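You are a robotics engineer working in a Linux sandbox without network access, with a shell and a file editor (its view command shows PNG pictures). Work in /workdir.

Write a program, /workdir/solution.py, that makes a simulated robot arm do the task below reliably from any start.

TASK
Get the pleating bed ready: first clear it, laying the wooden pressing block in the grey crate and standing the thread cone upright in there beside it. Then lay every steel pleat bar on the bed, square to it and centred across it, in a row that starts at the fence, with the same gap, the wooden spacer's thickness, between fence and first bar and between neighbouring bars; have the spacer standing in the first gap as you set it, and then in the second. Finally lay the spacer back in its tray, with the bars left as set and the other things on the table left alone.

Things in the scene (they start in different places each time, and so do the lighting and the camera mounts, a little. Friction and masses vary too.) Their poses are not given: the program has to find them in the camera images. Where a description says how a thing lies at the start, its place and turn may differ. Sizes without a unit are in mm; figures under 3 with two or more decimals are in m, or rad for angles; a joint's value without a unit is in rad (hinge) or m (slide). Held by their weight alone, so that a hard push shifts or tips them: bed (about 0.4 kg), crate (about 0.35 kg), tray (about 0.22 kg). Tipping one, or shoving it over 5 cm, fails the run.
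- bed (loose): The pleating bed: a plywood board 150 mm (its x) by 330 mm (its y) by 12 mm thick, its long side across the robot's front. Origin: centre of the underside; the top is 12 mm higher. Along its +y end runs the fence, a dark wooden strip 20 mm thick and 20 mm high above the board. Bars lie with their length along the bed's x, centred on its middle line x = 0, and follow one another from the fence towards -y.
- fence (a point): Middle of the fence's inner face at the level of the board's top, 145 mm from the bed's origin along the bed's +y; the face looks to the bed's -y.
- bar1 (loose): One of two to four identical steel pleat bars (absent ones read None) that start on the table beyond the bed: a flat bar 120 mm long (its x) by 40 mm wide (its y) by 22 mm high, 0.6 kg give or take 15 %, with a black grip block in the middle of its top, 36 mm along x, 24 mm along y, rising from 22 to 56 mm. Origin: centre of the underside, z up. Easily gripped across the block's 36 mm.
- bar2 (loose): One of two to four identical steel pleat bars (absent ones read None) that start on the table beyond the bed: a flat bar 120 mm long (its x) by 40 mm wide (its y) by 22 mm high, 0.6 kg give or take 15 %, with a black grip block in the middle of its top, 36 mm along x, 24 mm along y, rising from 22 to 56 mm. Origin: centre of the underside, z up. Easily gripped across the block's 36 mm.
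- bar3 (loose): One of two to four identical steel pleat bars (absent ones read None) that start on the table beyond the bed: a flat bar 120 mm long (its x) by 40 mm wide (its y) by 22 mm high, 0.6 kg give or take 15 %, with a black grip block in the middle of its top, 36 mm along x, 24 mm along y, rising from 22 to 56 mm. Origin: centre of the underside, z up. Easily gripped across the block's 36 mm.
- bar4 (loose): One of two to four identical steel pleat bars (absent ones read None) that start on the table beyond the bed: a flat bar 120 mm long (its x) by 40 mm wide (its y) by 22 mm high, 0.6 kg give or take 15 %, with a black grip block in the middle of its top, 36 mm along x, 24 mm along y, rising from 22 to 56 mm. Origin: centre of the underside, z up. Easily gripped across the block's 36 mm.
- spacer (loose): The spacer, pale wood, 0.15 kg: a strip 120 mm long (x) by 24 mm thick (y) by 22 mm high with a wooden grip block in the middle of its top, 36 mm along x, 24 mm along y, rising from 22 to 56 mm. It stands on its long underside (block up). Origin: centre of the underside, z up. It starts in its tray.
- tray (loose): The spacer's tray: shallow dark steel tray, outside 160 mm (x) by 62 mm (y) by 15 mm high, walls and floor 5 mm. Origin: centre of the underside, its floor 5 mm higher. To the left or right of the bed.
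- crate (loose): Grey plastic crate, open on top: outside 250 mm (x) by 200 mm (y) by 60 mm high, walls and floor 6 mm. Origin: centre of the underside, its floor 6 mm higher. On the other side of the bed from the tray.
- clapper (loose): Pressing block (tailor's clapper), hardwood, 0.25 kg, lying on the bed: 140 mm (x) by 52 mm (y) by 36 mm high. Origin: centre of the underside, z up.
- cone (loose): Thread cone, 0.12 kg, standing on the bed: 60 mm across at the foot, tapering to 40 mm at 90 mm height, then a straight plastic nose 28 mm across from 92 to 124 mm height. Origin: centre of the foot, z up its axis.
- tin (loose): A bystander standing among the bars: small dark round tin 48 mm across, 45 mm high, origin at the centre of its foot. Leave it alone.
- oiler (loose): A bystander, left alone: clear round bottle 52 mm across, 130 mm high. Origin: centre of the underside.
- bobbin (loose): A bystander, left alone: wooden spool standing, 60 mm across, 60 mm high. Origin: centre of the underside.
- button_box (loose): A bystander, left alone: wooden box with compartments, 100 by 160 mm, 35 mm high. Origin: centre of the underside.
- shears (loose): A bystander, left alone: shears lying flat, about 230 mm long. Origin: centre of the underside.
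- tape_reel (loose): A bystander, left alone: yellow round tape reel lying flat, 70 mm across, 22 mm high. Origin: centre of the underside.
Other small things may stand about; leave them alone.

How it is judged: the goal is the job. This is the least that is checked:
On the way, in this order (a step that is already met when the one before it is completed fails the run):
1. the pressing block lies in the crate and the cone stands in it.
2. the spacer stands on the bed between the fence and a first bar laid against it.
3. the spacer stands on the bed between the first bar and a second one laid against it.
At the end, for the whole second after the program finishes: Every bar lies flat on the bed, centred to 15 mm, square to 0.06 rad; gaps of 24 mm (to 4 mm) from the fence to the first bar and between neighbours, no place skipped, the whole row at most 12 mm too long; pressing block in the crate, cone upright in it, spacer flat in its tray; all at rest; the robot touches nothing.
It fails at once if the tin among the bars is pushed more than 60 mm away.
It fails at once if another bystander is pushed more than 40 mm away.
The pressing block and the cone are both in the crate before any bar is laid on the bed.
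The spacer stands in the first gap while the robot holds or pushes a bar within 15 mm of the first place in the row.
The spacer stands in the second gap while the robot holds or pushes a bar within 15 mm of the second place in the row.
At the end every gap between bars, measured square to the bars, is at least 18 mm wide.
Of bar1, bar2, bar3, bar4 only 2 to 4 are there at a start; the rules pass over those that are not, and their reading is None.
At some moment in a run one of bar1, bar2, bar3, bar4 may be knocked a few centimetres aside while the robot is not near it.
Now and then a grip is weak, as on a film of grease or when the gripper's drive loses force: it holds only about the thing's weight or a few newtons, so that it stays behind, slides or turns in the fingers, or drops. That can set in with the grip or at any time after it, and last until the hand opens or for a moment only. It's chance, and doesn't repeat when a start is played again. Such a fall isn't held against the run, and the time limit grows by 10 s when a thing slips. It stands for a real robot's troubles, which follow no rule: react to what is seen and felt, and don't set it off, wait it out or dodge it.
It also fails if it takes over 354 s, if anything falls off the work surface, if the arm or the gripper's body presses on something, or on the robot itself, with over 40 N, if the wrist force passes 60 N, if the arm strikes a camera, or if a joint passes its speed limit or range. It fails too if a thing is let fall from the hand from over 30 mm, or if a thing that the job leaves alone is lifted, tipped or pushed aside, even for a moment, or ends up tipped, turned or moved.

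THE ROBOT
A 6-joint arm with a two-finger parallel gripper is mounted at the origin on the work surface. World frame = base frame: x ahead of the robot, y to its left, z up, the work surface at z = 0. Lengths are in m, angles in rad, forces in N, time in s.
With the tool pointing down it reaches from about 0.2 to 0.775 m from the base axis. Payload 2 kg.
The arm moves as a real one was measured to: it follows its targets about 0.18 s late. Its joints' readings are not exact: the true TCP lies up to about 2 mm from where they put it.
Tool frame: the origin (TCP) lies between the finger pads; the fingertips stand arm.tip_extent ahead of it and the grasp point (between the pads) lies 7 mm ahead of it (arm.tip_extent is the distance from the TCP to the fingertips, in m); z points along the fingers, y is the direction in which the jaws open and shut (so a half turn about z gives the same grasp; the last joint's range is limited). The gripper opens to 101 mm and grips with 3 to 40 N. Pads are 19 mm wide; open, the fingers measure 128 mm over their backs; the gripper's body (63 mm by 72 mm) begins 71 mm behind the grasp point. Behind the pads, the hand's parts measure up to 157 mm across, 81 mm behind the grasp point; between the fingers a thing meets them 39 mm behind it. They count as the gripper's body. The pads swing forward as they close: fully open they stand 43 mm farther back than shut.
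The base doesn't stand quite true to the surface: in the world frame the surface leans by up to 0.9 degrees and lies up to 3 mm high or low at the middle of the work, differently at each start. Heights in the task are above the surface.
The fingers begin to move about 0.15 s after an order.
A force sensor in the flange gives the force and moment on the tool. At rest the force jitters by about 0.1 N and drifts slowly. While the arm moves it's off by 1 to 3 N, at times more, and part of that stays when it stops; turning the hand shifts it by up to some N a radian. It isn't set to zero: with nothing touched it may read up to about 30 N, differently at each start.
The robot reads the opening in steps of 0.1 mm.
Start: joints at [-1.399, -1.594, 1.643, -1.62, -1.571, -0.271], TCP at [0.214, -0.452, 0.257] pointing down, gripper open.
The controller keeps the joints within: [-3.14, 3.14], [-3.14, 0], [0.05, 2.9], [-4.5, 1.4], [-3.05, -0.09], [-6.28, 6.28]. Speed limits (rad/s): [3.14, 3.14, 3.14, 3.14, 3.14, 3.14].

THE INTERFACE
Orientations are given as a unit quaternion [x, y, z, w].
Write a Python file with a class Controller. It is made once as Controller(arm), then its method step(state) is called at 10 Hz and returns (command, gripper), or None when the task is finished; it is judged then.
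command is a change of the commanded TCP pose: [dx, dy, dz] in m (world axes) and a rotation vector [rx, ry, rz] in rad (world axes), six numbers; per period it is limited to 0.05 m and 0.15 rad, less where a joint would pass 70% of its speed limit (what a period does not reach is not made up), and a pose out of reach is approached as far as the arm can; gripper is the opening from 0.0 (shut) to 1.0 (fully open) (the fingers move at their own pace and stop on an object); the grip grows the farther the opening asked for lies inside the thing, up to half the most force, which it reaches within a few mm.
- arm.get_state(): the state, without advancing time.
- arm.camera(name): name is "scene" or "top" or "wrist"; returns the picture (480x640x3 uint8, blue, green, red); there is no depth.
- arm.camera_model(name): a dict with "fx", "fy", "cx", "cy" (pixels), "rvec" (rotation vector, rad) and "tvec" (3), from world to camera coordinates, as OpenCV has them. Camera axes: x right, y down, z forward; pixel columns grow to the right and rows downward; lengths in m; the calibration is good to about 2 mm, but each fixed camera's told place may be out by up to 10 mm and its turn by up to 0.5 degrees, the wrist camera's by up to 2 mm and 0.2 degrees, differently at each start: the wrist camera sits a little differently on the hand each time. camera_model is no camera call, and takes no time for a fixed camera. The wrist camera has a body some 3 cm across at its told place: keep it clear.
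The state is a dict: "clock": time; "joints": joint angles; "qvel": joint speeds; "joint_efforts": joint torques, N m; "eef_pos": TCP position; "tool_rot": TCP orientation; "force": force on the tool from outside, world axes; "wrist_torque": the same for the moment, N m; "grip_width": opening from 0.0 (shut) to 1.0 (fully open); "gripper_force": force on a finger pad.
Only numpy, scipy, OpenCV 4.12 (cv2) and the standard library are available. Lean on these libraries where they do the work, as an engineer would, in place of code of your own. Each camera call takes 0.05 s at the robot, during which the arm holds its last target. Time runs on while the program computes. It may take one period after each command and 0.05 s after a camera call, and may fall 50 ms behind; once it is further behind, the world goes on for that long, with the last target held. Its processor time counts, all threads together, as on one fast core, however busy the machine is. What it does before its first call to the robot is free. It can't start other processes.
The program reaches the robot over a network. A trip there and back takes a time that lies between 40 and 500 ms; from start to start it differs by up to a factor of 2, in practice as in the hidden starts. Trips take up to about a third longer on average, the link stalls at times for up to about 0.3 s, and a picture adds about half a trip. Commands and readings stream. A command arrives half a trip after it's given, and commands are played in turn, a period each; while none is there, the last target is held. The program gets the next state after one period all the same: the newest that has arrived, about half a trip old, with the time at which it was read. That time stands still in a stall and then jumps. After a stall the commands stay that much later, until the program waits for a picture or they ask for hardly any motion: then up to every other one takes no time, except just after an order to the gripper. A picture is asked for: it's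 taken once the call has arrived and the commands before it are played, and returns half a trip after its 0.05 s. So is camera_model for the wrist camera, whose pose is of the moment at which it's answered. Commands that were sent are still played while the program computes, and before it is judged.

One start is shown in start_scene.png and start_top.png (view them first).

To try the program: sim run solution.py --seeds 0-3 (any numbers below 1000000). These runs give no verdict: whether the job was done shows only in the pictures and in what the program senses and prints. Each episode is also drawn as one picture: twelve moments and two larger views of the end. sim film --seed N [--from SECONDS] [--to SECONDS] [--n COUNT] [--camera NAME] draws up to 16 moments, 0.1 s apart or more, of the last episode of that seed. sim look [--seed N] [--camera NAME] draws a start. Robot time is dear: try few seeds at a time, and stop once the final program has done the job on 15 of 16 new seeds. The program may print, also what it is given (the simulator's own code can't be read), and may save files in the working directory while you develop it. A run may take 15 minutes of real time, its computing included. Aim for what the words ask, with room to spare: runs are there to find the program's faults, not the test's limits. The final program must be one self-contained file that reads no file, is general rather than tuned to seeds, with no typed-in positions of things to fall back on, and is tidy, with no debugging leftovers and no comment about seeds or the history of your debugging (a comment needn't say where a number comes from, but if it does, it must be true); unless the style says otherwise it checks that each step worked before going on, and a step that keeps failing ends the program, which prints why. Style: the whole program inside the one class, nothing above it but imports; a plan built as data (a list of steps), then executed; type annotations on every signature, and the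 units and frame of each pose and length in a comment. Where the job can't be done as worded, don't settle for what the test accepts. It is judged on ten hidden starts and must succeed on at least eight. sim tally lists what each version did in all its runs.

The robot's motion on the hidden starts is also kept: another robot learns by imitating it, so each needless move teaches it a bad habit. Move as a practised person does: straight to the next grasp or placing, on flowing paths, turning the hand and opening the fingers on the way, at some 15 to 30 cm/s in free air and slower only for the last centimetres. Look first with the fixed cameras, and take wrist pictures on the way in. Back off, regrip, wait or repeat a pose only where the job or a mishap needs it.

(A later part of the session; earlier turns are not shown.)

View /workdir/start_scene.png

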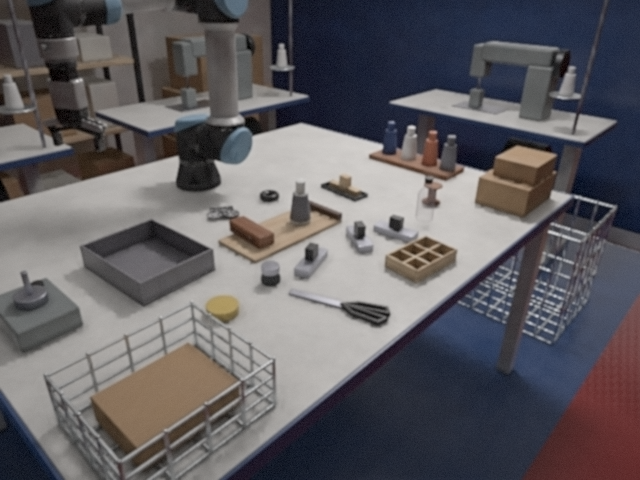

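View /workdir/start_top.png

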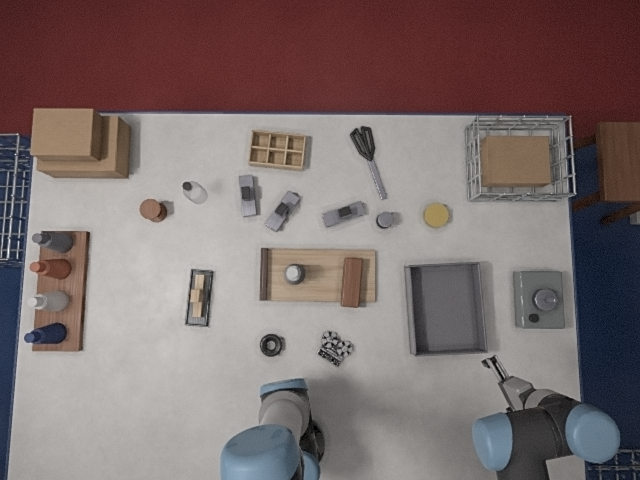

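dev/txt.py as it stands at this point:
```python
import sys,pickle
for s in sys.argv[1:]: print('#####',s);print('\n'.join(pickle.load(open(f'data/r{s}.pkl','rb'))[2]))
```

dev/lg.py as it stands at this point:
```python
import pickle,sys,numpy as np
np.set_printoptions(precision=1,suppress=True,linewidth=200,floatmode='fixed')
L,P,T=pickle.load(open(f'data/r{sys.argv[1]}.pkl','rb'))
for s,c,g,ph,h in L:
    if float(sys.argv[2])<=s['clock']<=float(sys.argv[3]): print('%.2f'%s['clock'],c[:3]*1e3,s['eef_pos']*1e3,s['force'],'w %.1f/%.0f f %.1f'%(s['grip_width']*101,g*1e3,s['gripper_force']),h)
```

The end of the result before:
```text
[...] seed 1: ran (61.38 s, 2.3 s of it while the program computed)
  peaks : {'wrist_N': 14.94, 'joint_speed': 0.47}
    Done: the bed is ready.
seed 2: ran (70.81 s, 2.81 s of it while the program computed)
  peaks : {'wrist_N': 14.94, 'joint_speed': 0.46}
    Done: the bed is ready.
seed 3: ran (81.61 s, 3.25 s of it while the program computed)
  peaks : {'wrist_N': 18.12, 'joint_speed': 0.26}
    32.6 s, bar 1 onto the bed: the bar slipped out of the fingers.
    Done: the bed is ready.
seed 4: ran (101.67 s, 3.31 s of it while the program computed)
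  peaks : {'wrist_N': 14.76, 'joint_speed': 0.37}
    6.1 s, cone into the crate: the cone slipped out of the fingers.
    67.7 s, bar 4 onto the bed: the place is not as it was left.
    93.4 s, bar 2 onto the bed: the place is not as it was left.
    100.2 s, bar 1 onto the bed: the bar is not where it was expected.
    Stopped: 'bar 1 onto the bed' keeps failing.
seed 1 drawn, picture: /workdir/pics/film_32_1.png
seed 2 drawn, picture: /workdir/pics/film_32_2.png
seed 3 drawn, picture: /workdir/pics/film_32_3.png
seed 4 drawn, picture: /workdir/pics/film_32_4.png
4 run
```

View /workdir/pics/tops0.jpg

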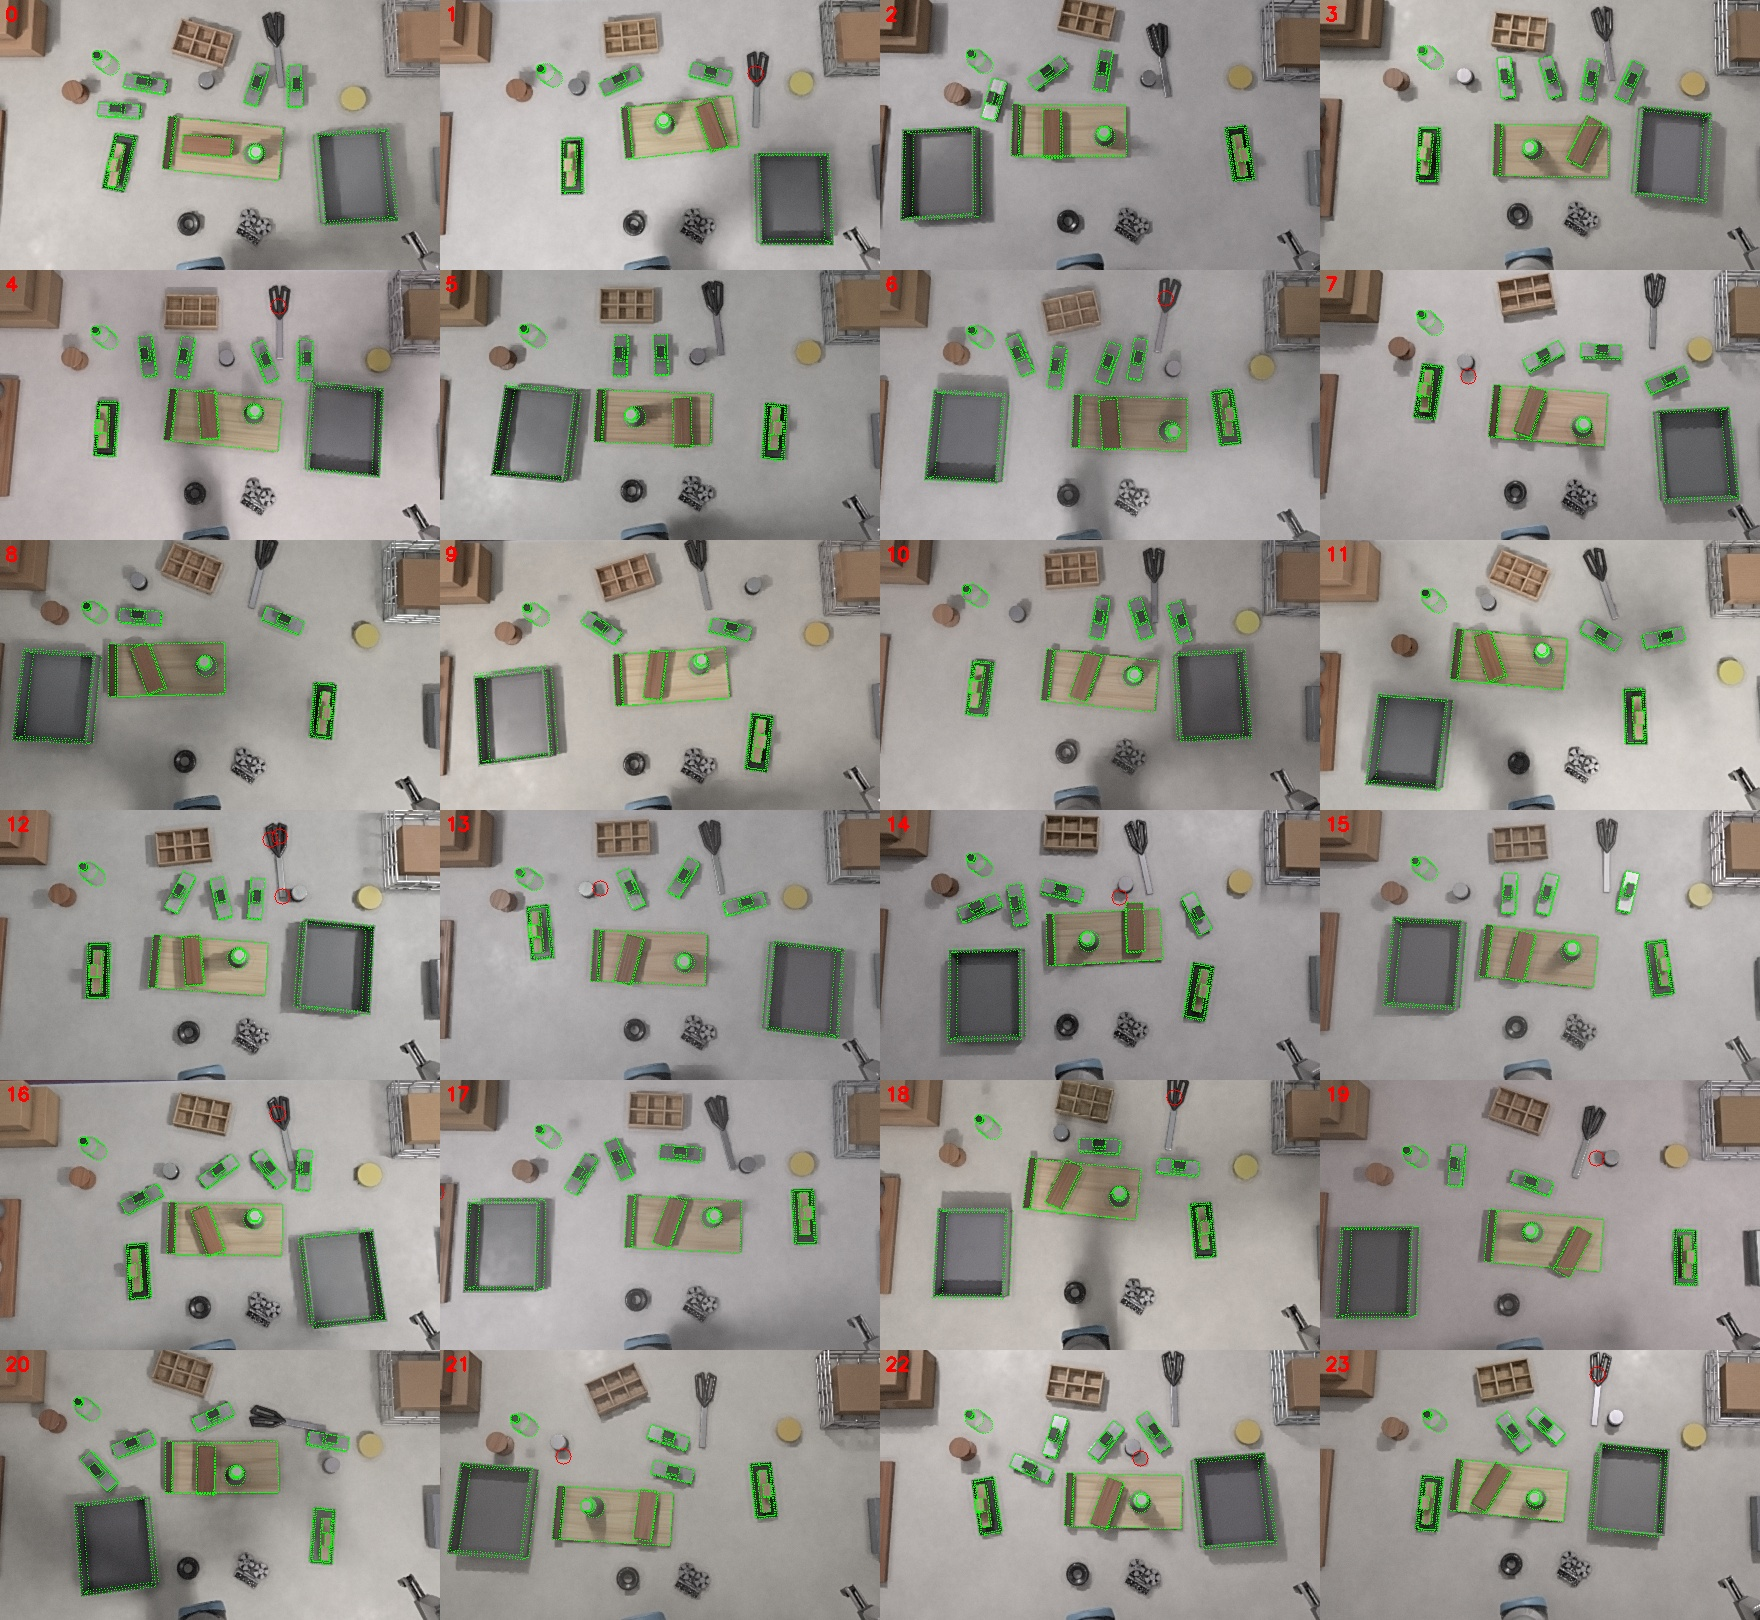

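```bash
cd /workdir; python3 dev/txt.py 4 | head -110; python3 dev/txt.py 1 2 3| grep -E "==|touch|result|held"; python3 dev/lg.py 4 5 6.4;  python3 dev/lg.py 3 31.5 32.8
```

```text
##### 4
0.0 == cone into the crate lag 0.38 [0. 0. 0.]
4.0    track bed 0.81 [-0.2  0.  -0.1] -0.000 cpu 0.02
4.0    track clapper 0.77 [ 2.7 -3.3 -0. ] -0.000 cpu 0.01
4.0    track cone 0.70 [ 2.9 -2.1 -0.1] -0.000 cpu 0.01
6.1    result [ 92.7 298.9   5.9] -0.000
6.1 == cone into the crate lag 0.38 [-0.   0.   1.8]
6.9    track bed 0.80 [ 0.3 -0.6  0.1] -0.002 cpu 0.02
6.9    track clapper 0.61 [-0.4 -0.1 -0. ] -0.004 cpu 0.01
6.9    track cone 0.75 [-1.1  1.   0.1] 0.000 cpu 0.01
11.1    held cone 0.48 [-1.5 -0.4 -0.4] [0.001 0.003 0.03 ] settle 0.1 cpu 0.03
11.1    track crate 0.86 [ 2.2 -8.  -0.2] -0.007 cpu 0.02
12.2    touch after -0.4
12.7    track crate 0.83 [0.1 0.3 0.7] 0.001 cpu 0.02
12.7    track cone 0.59 [ 0.8 -0.4  0.8] 0.000 cpu 0.01
12.7    result [ 1.  -0.7  2. ] -0.001
12.7 == block into the crate lag 0.38 [-0.1 -0.3  1.9]
15.8    track bed 0.87 [-2.1 -3.1 -2.1] 0.001 cpu 0.02
15.8    track clapper 0.78 [-3.4 -0.5 -2.3] 0.007 cpu 0.04
20.2    held clapper 0.87 [-3.9 -0.8 -0.1] [-0.     0.    -0.004] settle 0.2 cpu 0.02
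20.2    track crate 0.91 [-0.5  0.1 -0.2] 0.001 cpu 0.02
21.9    touch after 2.4
22.4    track crate 0.90 [-0.1 -0.   1.2] -0.001 cpu 0.02
22.4    track clapper 0.85 [0.2 0.  1.4] 0.003 cpu 0.01
22.4    result [ 0.3  0.1 -0.7] 0.005
22.4 == spacer into gap 1 lag 0.38 [ 1.  -2.9  0.8]
26.1    track tray 0.83 [-1.   0.5 -2. ] 0.007 cpu 0.02
26.1    track spacer 0.80 [-1.2 -2.4 -0.9] 0.020 cpu 0.06
29.9    held spacer 0.90 [ 0.4 -2.8  0. ] [-0.004 -0.    -0.002] settle 0.1 cpu 0.02
29.9    track bed 0.85 [0.2 0.4 0.8] 0.002 cpu 0.01
31.3    touch after 0.6
31.8    track bed 0.84 [ 0.2 -0.2  1.1] 0.001 cpu 0.01
31.8    track spacer 0.66 [0.5 0.6 0.1] 0.002 cpu 0.01
31.8    result [ 0.5  0.7 -0. ] 0.001
31.8 == bar 1 onto the bed lag 0.38 [ 1.2 -3.3  0.6]
33.6    track bar 0.69 [ 2.7 -1.  -1.8] 0.011 cpu 0.07
37.6    held bar 0.74 [ 0.9 -0.7 -0.1] [-0.001  0.     0.003] settle 0.5 cpu 0.03
37.6    track bed 0.83 [-0.3 -0.  -1.1] -0.007 cpu 0.01
37.6    track spacer 0.72 [-0.2  0.  -0. ] 0.004 cpu 0.01
38.8    touch after 0.2
39.3    track bed 0.80 [0.4 0.2 0.6] 0.006 cpu 0.02
39.3    track spacer 0.68 [ 0.2 -0.1  0.1] -0.004 cpu 0.01
39.3    track bar 0.69 [-0.  -0.2 -0.4] 0.006 cpu 0.02
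39.3    result [-0.   0.1  0.2] 0.001
39.3 == spacer into gap 2 lag 0.38 [ 0.3 -3.6  1. ]
40.6    track bed 0.82 [0.2 0.5 0.4] 0.002 cpu 0.02
40.6    track bar 0.72 [-0.1 -0.1 -0.3] -0.004 cpu 0.02
40.6    track spacer 0.73 [-0.3  0.2  0.2] 0.012 cpu 0.05
43.9    held spacer 0.87 [ 0.5 -0.9 -0.3] [-0.004 -0.    -0.009] settle 0.2 cpu 0.02
43.9    track bed 0.90 [ 0.2  0.6 -1.2] -0.003 cpu 0.01
43.9    track bar 0.70 [ 0.1 -0.7 -0. ] -0.002 cpu 0.02
45.3    touch after 0.7
45.8    track bed 0.94 [-0.6 -0.1  0.5] -0.002 cpu 0.02
45.8    track bar 0.72 [-0.1  0.4  0.2] 0.005 cpu 0.02
45.8    track spacer 0.54 [ 0.5  0.2 -0.2] 0.003 cpu 0.01
45.8    result [ 1.  -0.4  0.1] 0.005
45.8 == bar 2 onto the bed lag 0.38 [ 0.4 -3.6  1. ]
48.2    track bar 0.74 [ 4.1 -6.5 -1.4] -0.001 cpu 0.07
52.5    held bar 0.71 [0.5 0.8 0.3] [-0.002  0.     0.007] settle 0.4 cpu 0.03
52.5    track bed 0.91 [ 1.  -0.  -0.5] 0.004 cpu 0.01
52.5    track spacer 0.69 [-0.7  0.3 -0.3] -0.007 cpu 0.01
52.5    track bar 0.92 [-0.   0.1 -0.3] -0.000 cpu 0.01
53.9    touch after 0.9
54.4    track bed 0.93 [-0.5  0.   0.7] -0.002 cpu 0.01
54.4    track spacer 0.68 [0.2 0.  0.2] 0.002 cpu 0.01
54.4    track bar 0.92 [0.1 0.3 0. ] -0.005 cpu 0.02
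54.4    track bar 0.71 [0.3 0.2 0.1] 0.007 cpu 0.02
54.4    result [ 0.7 -0.5  0.1] 0.009
54.4 == bar 3 onto the bed lag 0.38 [-1.7 -3.1  1.9]
56.3    track bar 0.66 [ 3.5 -1.7 -3.3] 0.003 cpu 0.07
60.4    held bar 0.73 [ 0.7 -0.4 -0.7] [-0.002  0.     0.003] settle 0.6 cpu 0.03
60.4    track bed 0.91 [ 0.9 -0.  -0.5] -0.000 cpu 0.01
60.4    track bar 0.92 [-0.2  0.3 -0.5] 0.000 cpu 0.02
61.6    touch after 0.2
62.1    track bed 0.93 [-0.3  0.   0.5] -0.000 cpu 0.02
62.1    track bar 0.91 [0.  0.2 0. ] -0.003 cpu 0.02
62.1    track bar 0.68 [ 0.3 -0.1 -0.7] -0.003 cpu 0.02
62.1    result [ 0.3 -0.4  0.1] -0.002
62.1 == bar 4 onto the bed lag 0.38 [-3.5 -3.3  2.7]
64.0    track bar 0.78 [ 3.  -6.7 -1.8] 0.007 cpu 0.06
67.7    held bar 0.76 [ 1.  -6.9  4.5] [-0.31  -0.001  0.007] settle 0.4 cpu 0.03
67.7    track bed 0.90 [ 0.9 -7.3 -0.7] 0.001 cpu 0.02
67.7    track bar 0.94 [-0.2  7.6 -0.5] 0.004 cpu 0.02
67.7    result [ -0.4 -17.1  37.1] 0.006
67.7 == bar out of the way lag 0.38 [-4.  -3.1  2.9]
70.0    held bar 0.84 [-0.4  9.  -0.3] [ 0.3    0.001 -0.003] settle 0.4 cpu 0.03
71.1    touch after -0.3
71.6    track bar 0.77 [ 0.2  0.1 -0.2] -0.000 cpu 0.02
71.6    result [0.2 0.2 1.6] 0.000
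71.6 == bar 3 onto the bed lag 0.38 [-3.3 -3.2  2.6]
73.5    track bed 0.93 [-2.1 -0.  -0. ] -0.008 cpu 0.01
73.5    track spacer 0.75 [-0.7  7.4 -0. ] -0.001 cpu 0.01
73.5    track bar 0.92 [-0.4  7.6  0.2] 0.002 cpu 0.02
73.5    track bar 0.93 [-1.7 64.7  0.4] -0.005 cpu 0.06
73.5    result [ 0.  64.3  0. ] 0.005
73.5 == bar out of the way lag 0.38 [-3.2 -3.2  2.5]
74.5    track bed 0.93 [0.7 0.  0.6] 0.008 cpu 0.01
74.5    track spacer 0.79 [ 0.6  3.1 -0.1] -0.002 cpu 0.01
74.5    track bar 0.58 [-0.3  7.8  0.2] -0.052 cpu 0.02
74.5    track bar 0.85 [0.5 2.4 0. ] -0.018 cpu 0.02
74.5    track bar 0.80 [0.7 1.8 0.4] 0.007 cpu 0.06
78.5    held bar 0.74 [ 0.8 -3.4 -0.1] [-0.002  0.    -0.003] settle 0.6 cpu 0.03
79.7    touch after 0.5
80.2    track bar 0.66 [0.1 0.  0.1] 0.000 cpu 0.02
80.2    result [-0.  -0.   1.1] 0.000
80.2 == spacer out of the way lag 0.38 [-3.4 -3.2  2.6]
82.0    track bed 0.93 [-2.9  6.2 -0.3] -0.001 cpu 0.02
82.0    track bar 0.69 [ 0.5 -8.1 -0.1] 0.054 cpu 0.02
82.0    track bar 0.75 [-1.3 52.7  0.2] 0.027 cpu 0.07
82.0    track spacer 0.56 [-2.7 -5.4 -0.4] 0.003 cpu 0.05
0.0 == cone into the crate lag 0.36 [0. 0. 0.]
9.2    held cone 0.47 [-1.1  1.1  0.6] [ 0.002  0.001 -0.03 ] settle 0.2 cpu 0.03
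10.3    touch after -0.5
10.8    result [ 1.3 -1.9  2.9] -0.001
10.8 == block into the crate lag 0.36 [-3.4 -3.7  1.7]
17.6    held clapper 0.88 [-3.9  0.7 -1.3] [ 0.     0.001 -0.005] settle 0.3 cpu 0.02
19.5    touch after 3.4
20.0    result [ 3.1 -1.2 -2. ] -0.004
20.0 == spacer into gap 1 lag 0.36 [-4.7 -3.1  2.2]
27.2    held spacer 0.73 [-1.  -2.  -0.6] [-0.001 -0.    -0.   ] settle 0.2 cpu 0.02
28.5    touch after 0.2
28.9    result [ 0.5 -0.   0.3] -0.001
28.9 == bar 1 onto the bed lag 0.36 [-6.1 -2.1  3. ]
35.1    held bar 0.77 [-1.1  1.1  0.4] [ 0.    -0.    -0.001] settle 0.7 cpu 0.03
36.7    touch after 1.4
37.2    result [ 0.5 -0.4  0.1] 0.007
37.2 == spacer into gap 2 lag 0.36 [-7.9 -1.3  3.9]
41.6    held spacer 0.68 [-0.9 -1.2 -0.3] [-0.001 -0.001 -0.006] settle 0.3 cpu 0.02
43.1    touch after 1.0
43.6    result [ 0.7 -0.1  0.1] 0.001
43.6 == bar 2 onto the bed lag 0.36 [-7.9 -1.2  3.9]
49.9    held bar 0.73 [-1.1 -1.3  1. ] [-0.001  0.     0.003] settle 0.5 cpu 0.03
51.6    touch after 2.1
52.1    result [ 0.5  0.  -0. ] 0.002
52.1 == spacer into the tray lag 0.36 [-9.2 -1.2  4.5]
57.4    held spacer 0.90 [-0.9 -0.4  0.5] [-0.002 -0.    -0.007] settle 0.1 cpu 0.02
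58.5    touch after -0.3
59.0    result [0.7 0.2 1.5] -0.005
0.0 == cone into the crate lag 0.36 [0. 0. 0.]
9.5    held cone 0.69 [-0.9 -0.5  0.7] [ 0.001 -0.001  0.03 ] settle 0.1 cpu 0.03
10.6    touch after -0.3
11.1    result [ 0.9 -0.2  2.2] -0.005
11.1 == block into the crate lag 0.36 [-4.4  7.7  0.1]
18.2    held clapper 0.86 [-0.6 -1.1  1.4] [-0.    -0.002 -0.001] settle 0.3 cpu 0.02
19.5    touch after 0.5
19.9    result [0.1 1.  2. ] 0.001
19.9 == spacer into gap 1 lag 0.36 [-2.5  9.  -0.8]
29.4    held spacer 0.81 [ 1.3  0.9 -1. ] [-0.001  0.    -0.001] settle 0.2 cpu 0.02
30.5    touch after -0.8
31.0    result [ 0.6 -0.4  0.3] -0.003
31.0 == bar 1 onto the bed lag 0.36 [-1.8  9.4 -1.2]
37.1    held bar 0.82 [1.3 1.8 2.8] [-0.016  0.    -0.   ] settle 0.5 cpu 0.03
38.3    touch after -0.4
38.8    result [ 0.1 -1.   0. ] -0.003
38.8 == spacer into gap 2 lag 0.36 [-0.8  9.5 -1.6]
43.3    held spacer 0.80 [ 1.3 -0.3  1.2] [-0.    -0.    -0.004] settle 0.2 cpu 0.02
44.6    touch after 0.1
45.1    result [0.4 0.2 0.3] -0.001
45.1 == bar 2 onto the bed lag 0.36 [-0.4  9.6 -1.6]
50.8    held bar 0.79 [ 1.3 -1.3  0.6] [-0.004 -0.    -0.003] settle 0.6 cpu 0.03
52.2    touch after 0.7
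52.6    result [-0.   0.2 -0. ] -0.000
52.6 == bar 3 onto the bed lag 0.36 [ 0.8  9.9 -2.2]
58.4    held bar 0.82 [ 1.2 -0.6  2.2] [-0.008  0.001  0.   ] settle 0.5 cpu 0.03
59.7    touch after 0.1
60.1    result [ 0.9 -0.6 -0.2] 0.002
60.1 == spacer into the tray lag 0.36 [ 0.7  9.9 -2.1]
66.8    held spacer 0.93 [ 1.3 -1.5  1.6] [ 0.002 -0.001  0.016] settle 0.1 cpu 0.02
67.9    touch after -0.8
68.4    result [ 0.2 -0.7  2.2] 0.005
0.0 == cone into the crate lag 0.36 [0. 0. 0.]
9.1    held cone 0.65 [-1.8 -0.3  0.4] [ 0.002 -0.     0.03 ] settle 0.3 cpu 0.03
10.2    touch after -1.5
10.6    result [ 0.7 -0.4  2.3] 0.008
10.6 == block into the crate lag 0.36 [ 2.  10.1 -4.6]
17.0    held clapper 0.87 [-0.3 -0.4  1.2] [ 0.    -0.001 -0.002] settle 0.3 cpu 0.02
18.4    touch after 0.7
18.8    result [-0.2 -0.6  1. ] -0.004
18.8 == spacer into gap 1 lag 0.36 [ 5.3  7.7 -6.2]
26.4    held spacer 0.74 [ 1.1 -1.7 -0.8] [-0.001  0.    -0.008] settle 0.2 cpu 0.02
27.7    touch after 0.3
28.2    result [ 0.4 -0.2  0.3] 0.005
28.2 == bar 1 onto the bed lag 0.36 [ 6.1  4.4 -7.5]
32.6    result [ 213.7 -211.7  -11.4] -0.182
32.6 == bar 1 onto the bed lag 0.36 [ 6.   4.4 -7.5]
37.5    held bar 0.75 [1.5 0.5 2.1] [-0.001 -0.    -0.001] settle 0.5 cpu 0.03
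39.1    touch after 1.4
39.5    result [ 0.6 -1.1  0.1] 0.003
39.5 == spacer into gap 2 lag 0.36 [ 6.5  4.2 -7.8]
44.0    held spacer 0.68 [ 1.1 -0.4  0.7] [-0.    -0.    -0.003] settle 0.3 cpu 0.02
45.5    touch after 1.0
46.0    result [ 0.5 -0.1  0.1] 0.002
46.0 == bar 2 onto the bed lag 0.36 [ 6.6  4.  -7.9]
52.7    held bar 0.74 [1.4 1.3 1.4] [ 0.    -0.    -0.001] settle 0.5 cpu 0.03
54.0    touch after 0.0
54.5    result [ 0.1 -0.   0.3] 0.005
54.5 == bar 3 onto the bed lag 0.36 [ 8.1  3.6 -8.6]
60.7    held bar 0.75 [ 1.4 -0.1  1.8] [-0.001 -0.    -0.   ] settle 0.5 cpu 0.03
62.2    touch after 0.9
62.7    result [ 0.  -0.   0.2] 0.005
62.7 == bar 4 onto the bed lag 0.36 [ 8.4  3.7 -8.8]
69.1    held bar 0.75 [ 1.3 -0.7  0.5] [-0.001 -0.    -0.001] settle 0.5 cpu 0.03
70.2    touch after -0.7
70.7    result [-0.3 -0.   0.8] -0.001
70.7 == spacer into the tray lag 0.36 [10.6  4.4 -9.9]
72.3    result [  19.4 -287.4    8.1] 0.026
72.3 == spacer out of the way lag 0.36 [10.7  4.3 -9.9]
77.3    held spacer 0.89 [ 1.  -0.3  1.3] [-0.002  0.    -0.002] settle 0.1 cpu 0.02
78.8    touch after 1.4
79.2    result [ 0.1 -0.1 -0.5] -0.001
5.04 [499.6 -86.8 132.8] [499.5 -86.8 137.0] [-3.5 -2.1 -2.8] w 52.0/16 f 0.0 None
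5.14 [499.6 -86.8 132.8] [499.5 -86.8 134.3] [-3.7 -1.8 -2.7] w 52.0/16 f 0.0 None
5.24 [499.6 -86.8 132.8] [499.5 -86.8 133.3] [-3.3 -2.3 -2.6] w 45.9/16 f 0.0 None
5.34 [499.6 -86.8 132.8] [499.6 -86.8 132.9] [-3.5 -2.6 -2.1] w 33.1/16 f 0.0 None
5.43 [499.6 -86.8 135.2] [499.7 -86.9 132.9] [-3.9 -2.1  0.0] w 27.2/16 f 18.7 cone
5.54 [499.6 -86.8 142.5] [499.7 -86.9 132.9] [-3.6 -2.6  0.2] w 27.2/16 f 18.7 cone
5.64 [499.6 -86.8 154.6] [499.5 -86.8 133.0] [-3.4 -1.8 -2.6] w 27.8/16 f 5.3 cone
5.74 [499.6 -86.8 171.0] [499.5 -86.7 134.7] [-3.1 -2.5 -2.6] w 27.8/16 f 3.5 cone
5.84 [498.9 -88.5 186.8] [499.5 -86.7 139.7] [-3.7 -2.4 -3.1] w 27.8/16 f 3.0 cone
5.94 [495.4 -97.1 198.0] [499.5 -86.8 149.1] [-3.8 -2.6 -3.5] w 27.7/16 f 3.3 cone
6.04 [ 489.0 -112.9  204.3] [499.6 -87.0 162.5] [-3.1 -2.2 -3.2] w 22.8/16 f 0.0 cone
6.14 [ 490.4 -109.4  203.4] [499.2 -88.7 177.2] [-2.9 -2.0 -3.1] w 16.0/16 f 0.0 None
6.24 [ 493.5 -102.0  201.5] [496.9 -94.5 189.9] [-3.5 -1.4 -1.6] w 16.0/16 f 0.0 None
6.34 [496.5 -94.6 199.7] [ 493.0 -104.1  198.5] [-4.2 -3.5 -2.0] w 16.0/16 f 0.0 None
31.52 [ 663.8 -125.7   40.9] [ 663.7 -125.7   43.8] [ 0.3 -0.7 -0.4] w 60.0/24 f 0.0 None
31.62 [ 663.8 -125.7   40.9] [ 663.7 -125.7   41.9] [ 0.2 -1.7  0.3] w 60.0/24 f 0.0 None
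31.73 [ 663.8 -125.7   40.9] [ 663.8 -125.7   41.2] [ 0.6 -1.8  0.3] w 51.7/24 f 0.0 None
31.82 [ 663.8 -125.7   40.9] [ 663.8 -125.7   41.0] [-2.8 -1.2  5.9] w 39.1/24 f 3.1 None
31.93 [ 663.8 -125.7   43.4] [ 663.9 -125.7   41.2] [-0.7 -1.6  1.6] w 35.8/24 f 20.4 bar
32.02 [ 663.8 -125.7   50.7] [ 663.9 -125.7   41.2] [-0.7 -1.7  2.4] w 35.8/24 f 20.4 bar
32.12 [ 663.8 -125.7   62.8] [ 663.9 -125.7   41.3] [ 1.1 -2.7 -1.8] w 35.7/24 f 19.3 bar
32.23 [ 663.8 -125.7   79.2] [ 663.7 -125.6   43.3] [ 0.8 -2.0 -2.3] w 35.7/24 f 18.9 bar
32.33 [ 663.8 -125.7   96.2] [ 663.7 -125.6   49.0] [ 0.2 -2.0 -2.8] w 35.7/24 f 18.7 bar
32.42 [ 663.0 -124.9  112.5] [ 663.6 -125.6   59.1] [-0.8 -1.9 -1.9] w 35.4/24 f 18.7 bar
32.52 [ 657.1 -119.4  124.4] [ 663.7 -125.7   73.0] [-0.9 -2.6 -2.4] w 34.3/24 f 17.4 bar
32.62 [ 658.3 -120.5  121.1] [ 663.9 -125.6   89.1] [ 0.1 -2.2 -0.1] w 24.1/24 f 0.0 None
32.73 [ 660.1 -122.3  115.9] [ 662.7 -124.5  104.7] [ 1.1 -2.0  0.4] w 24.0/24 f 0.0 None
```

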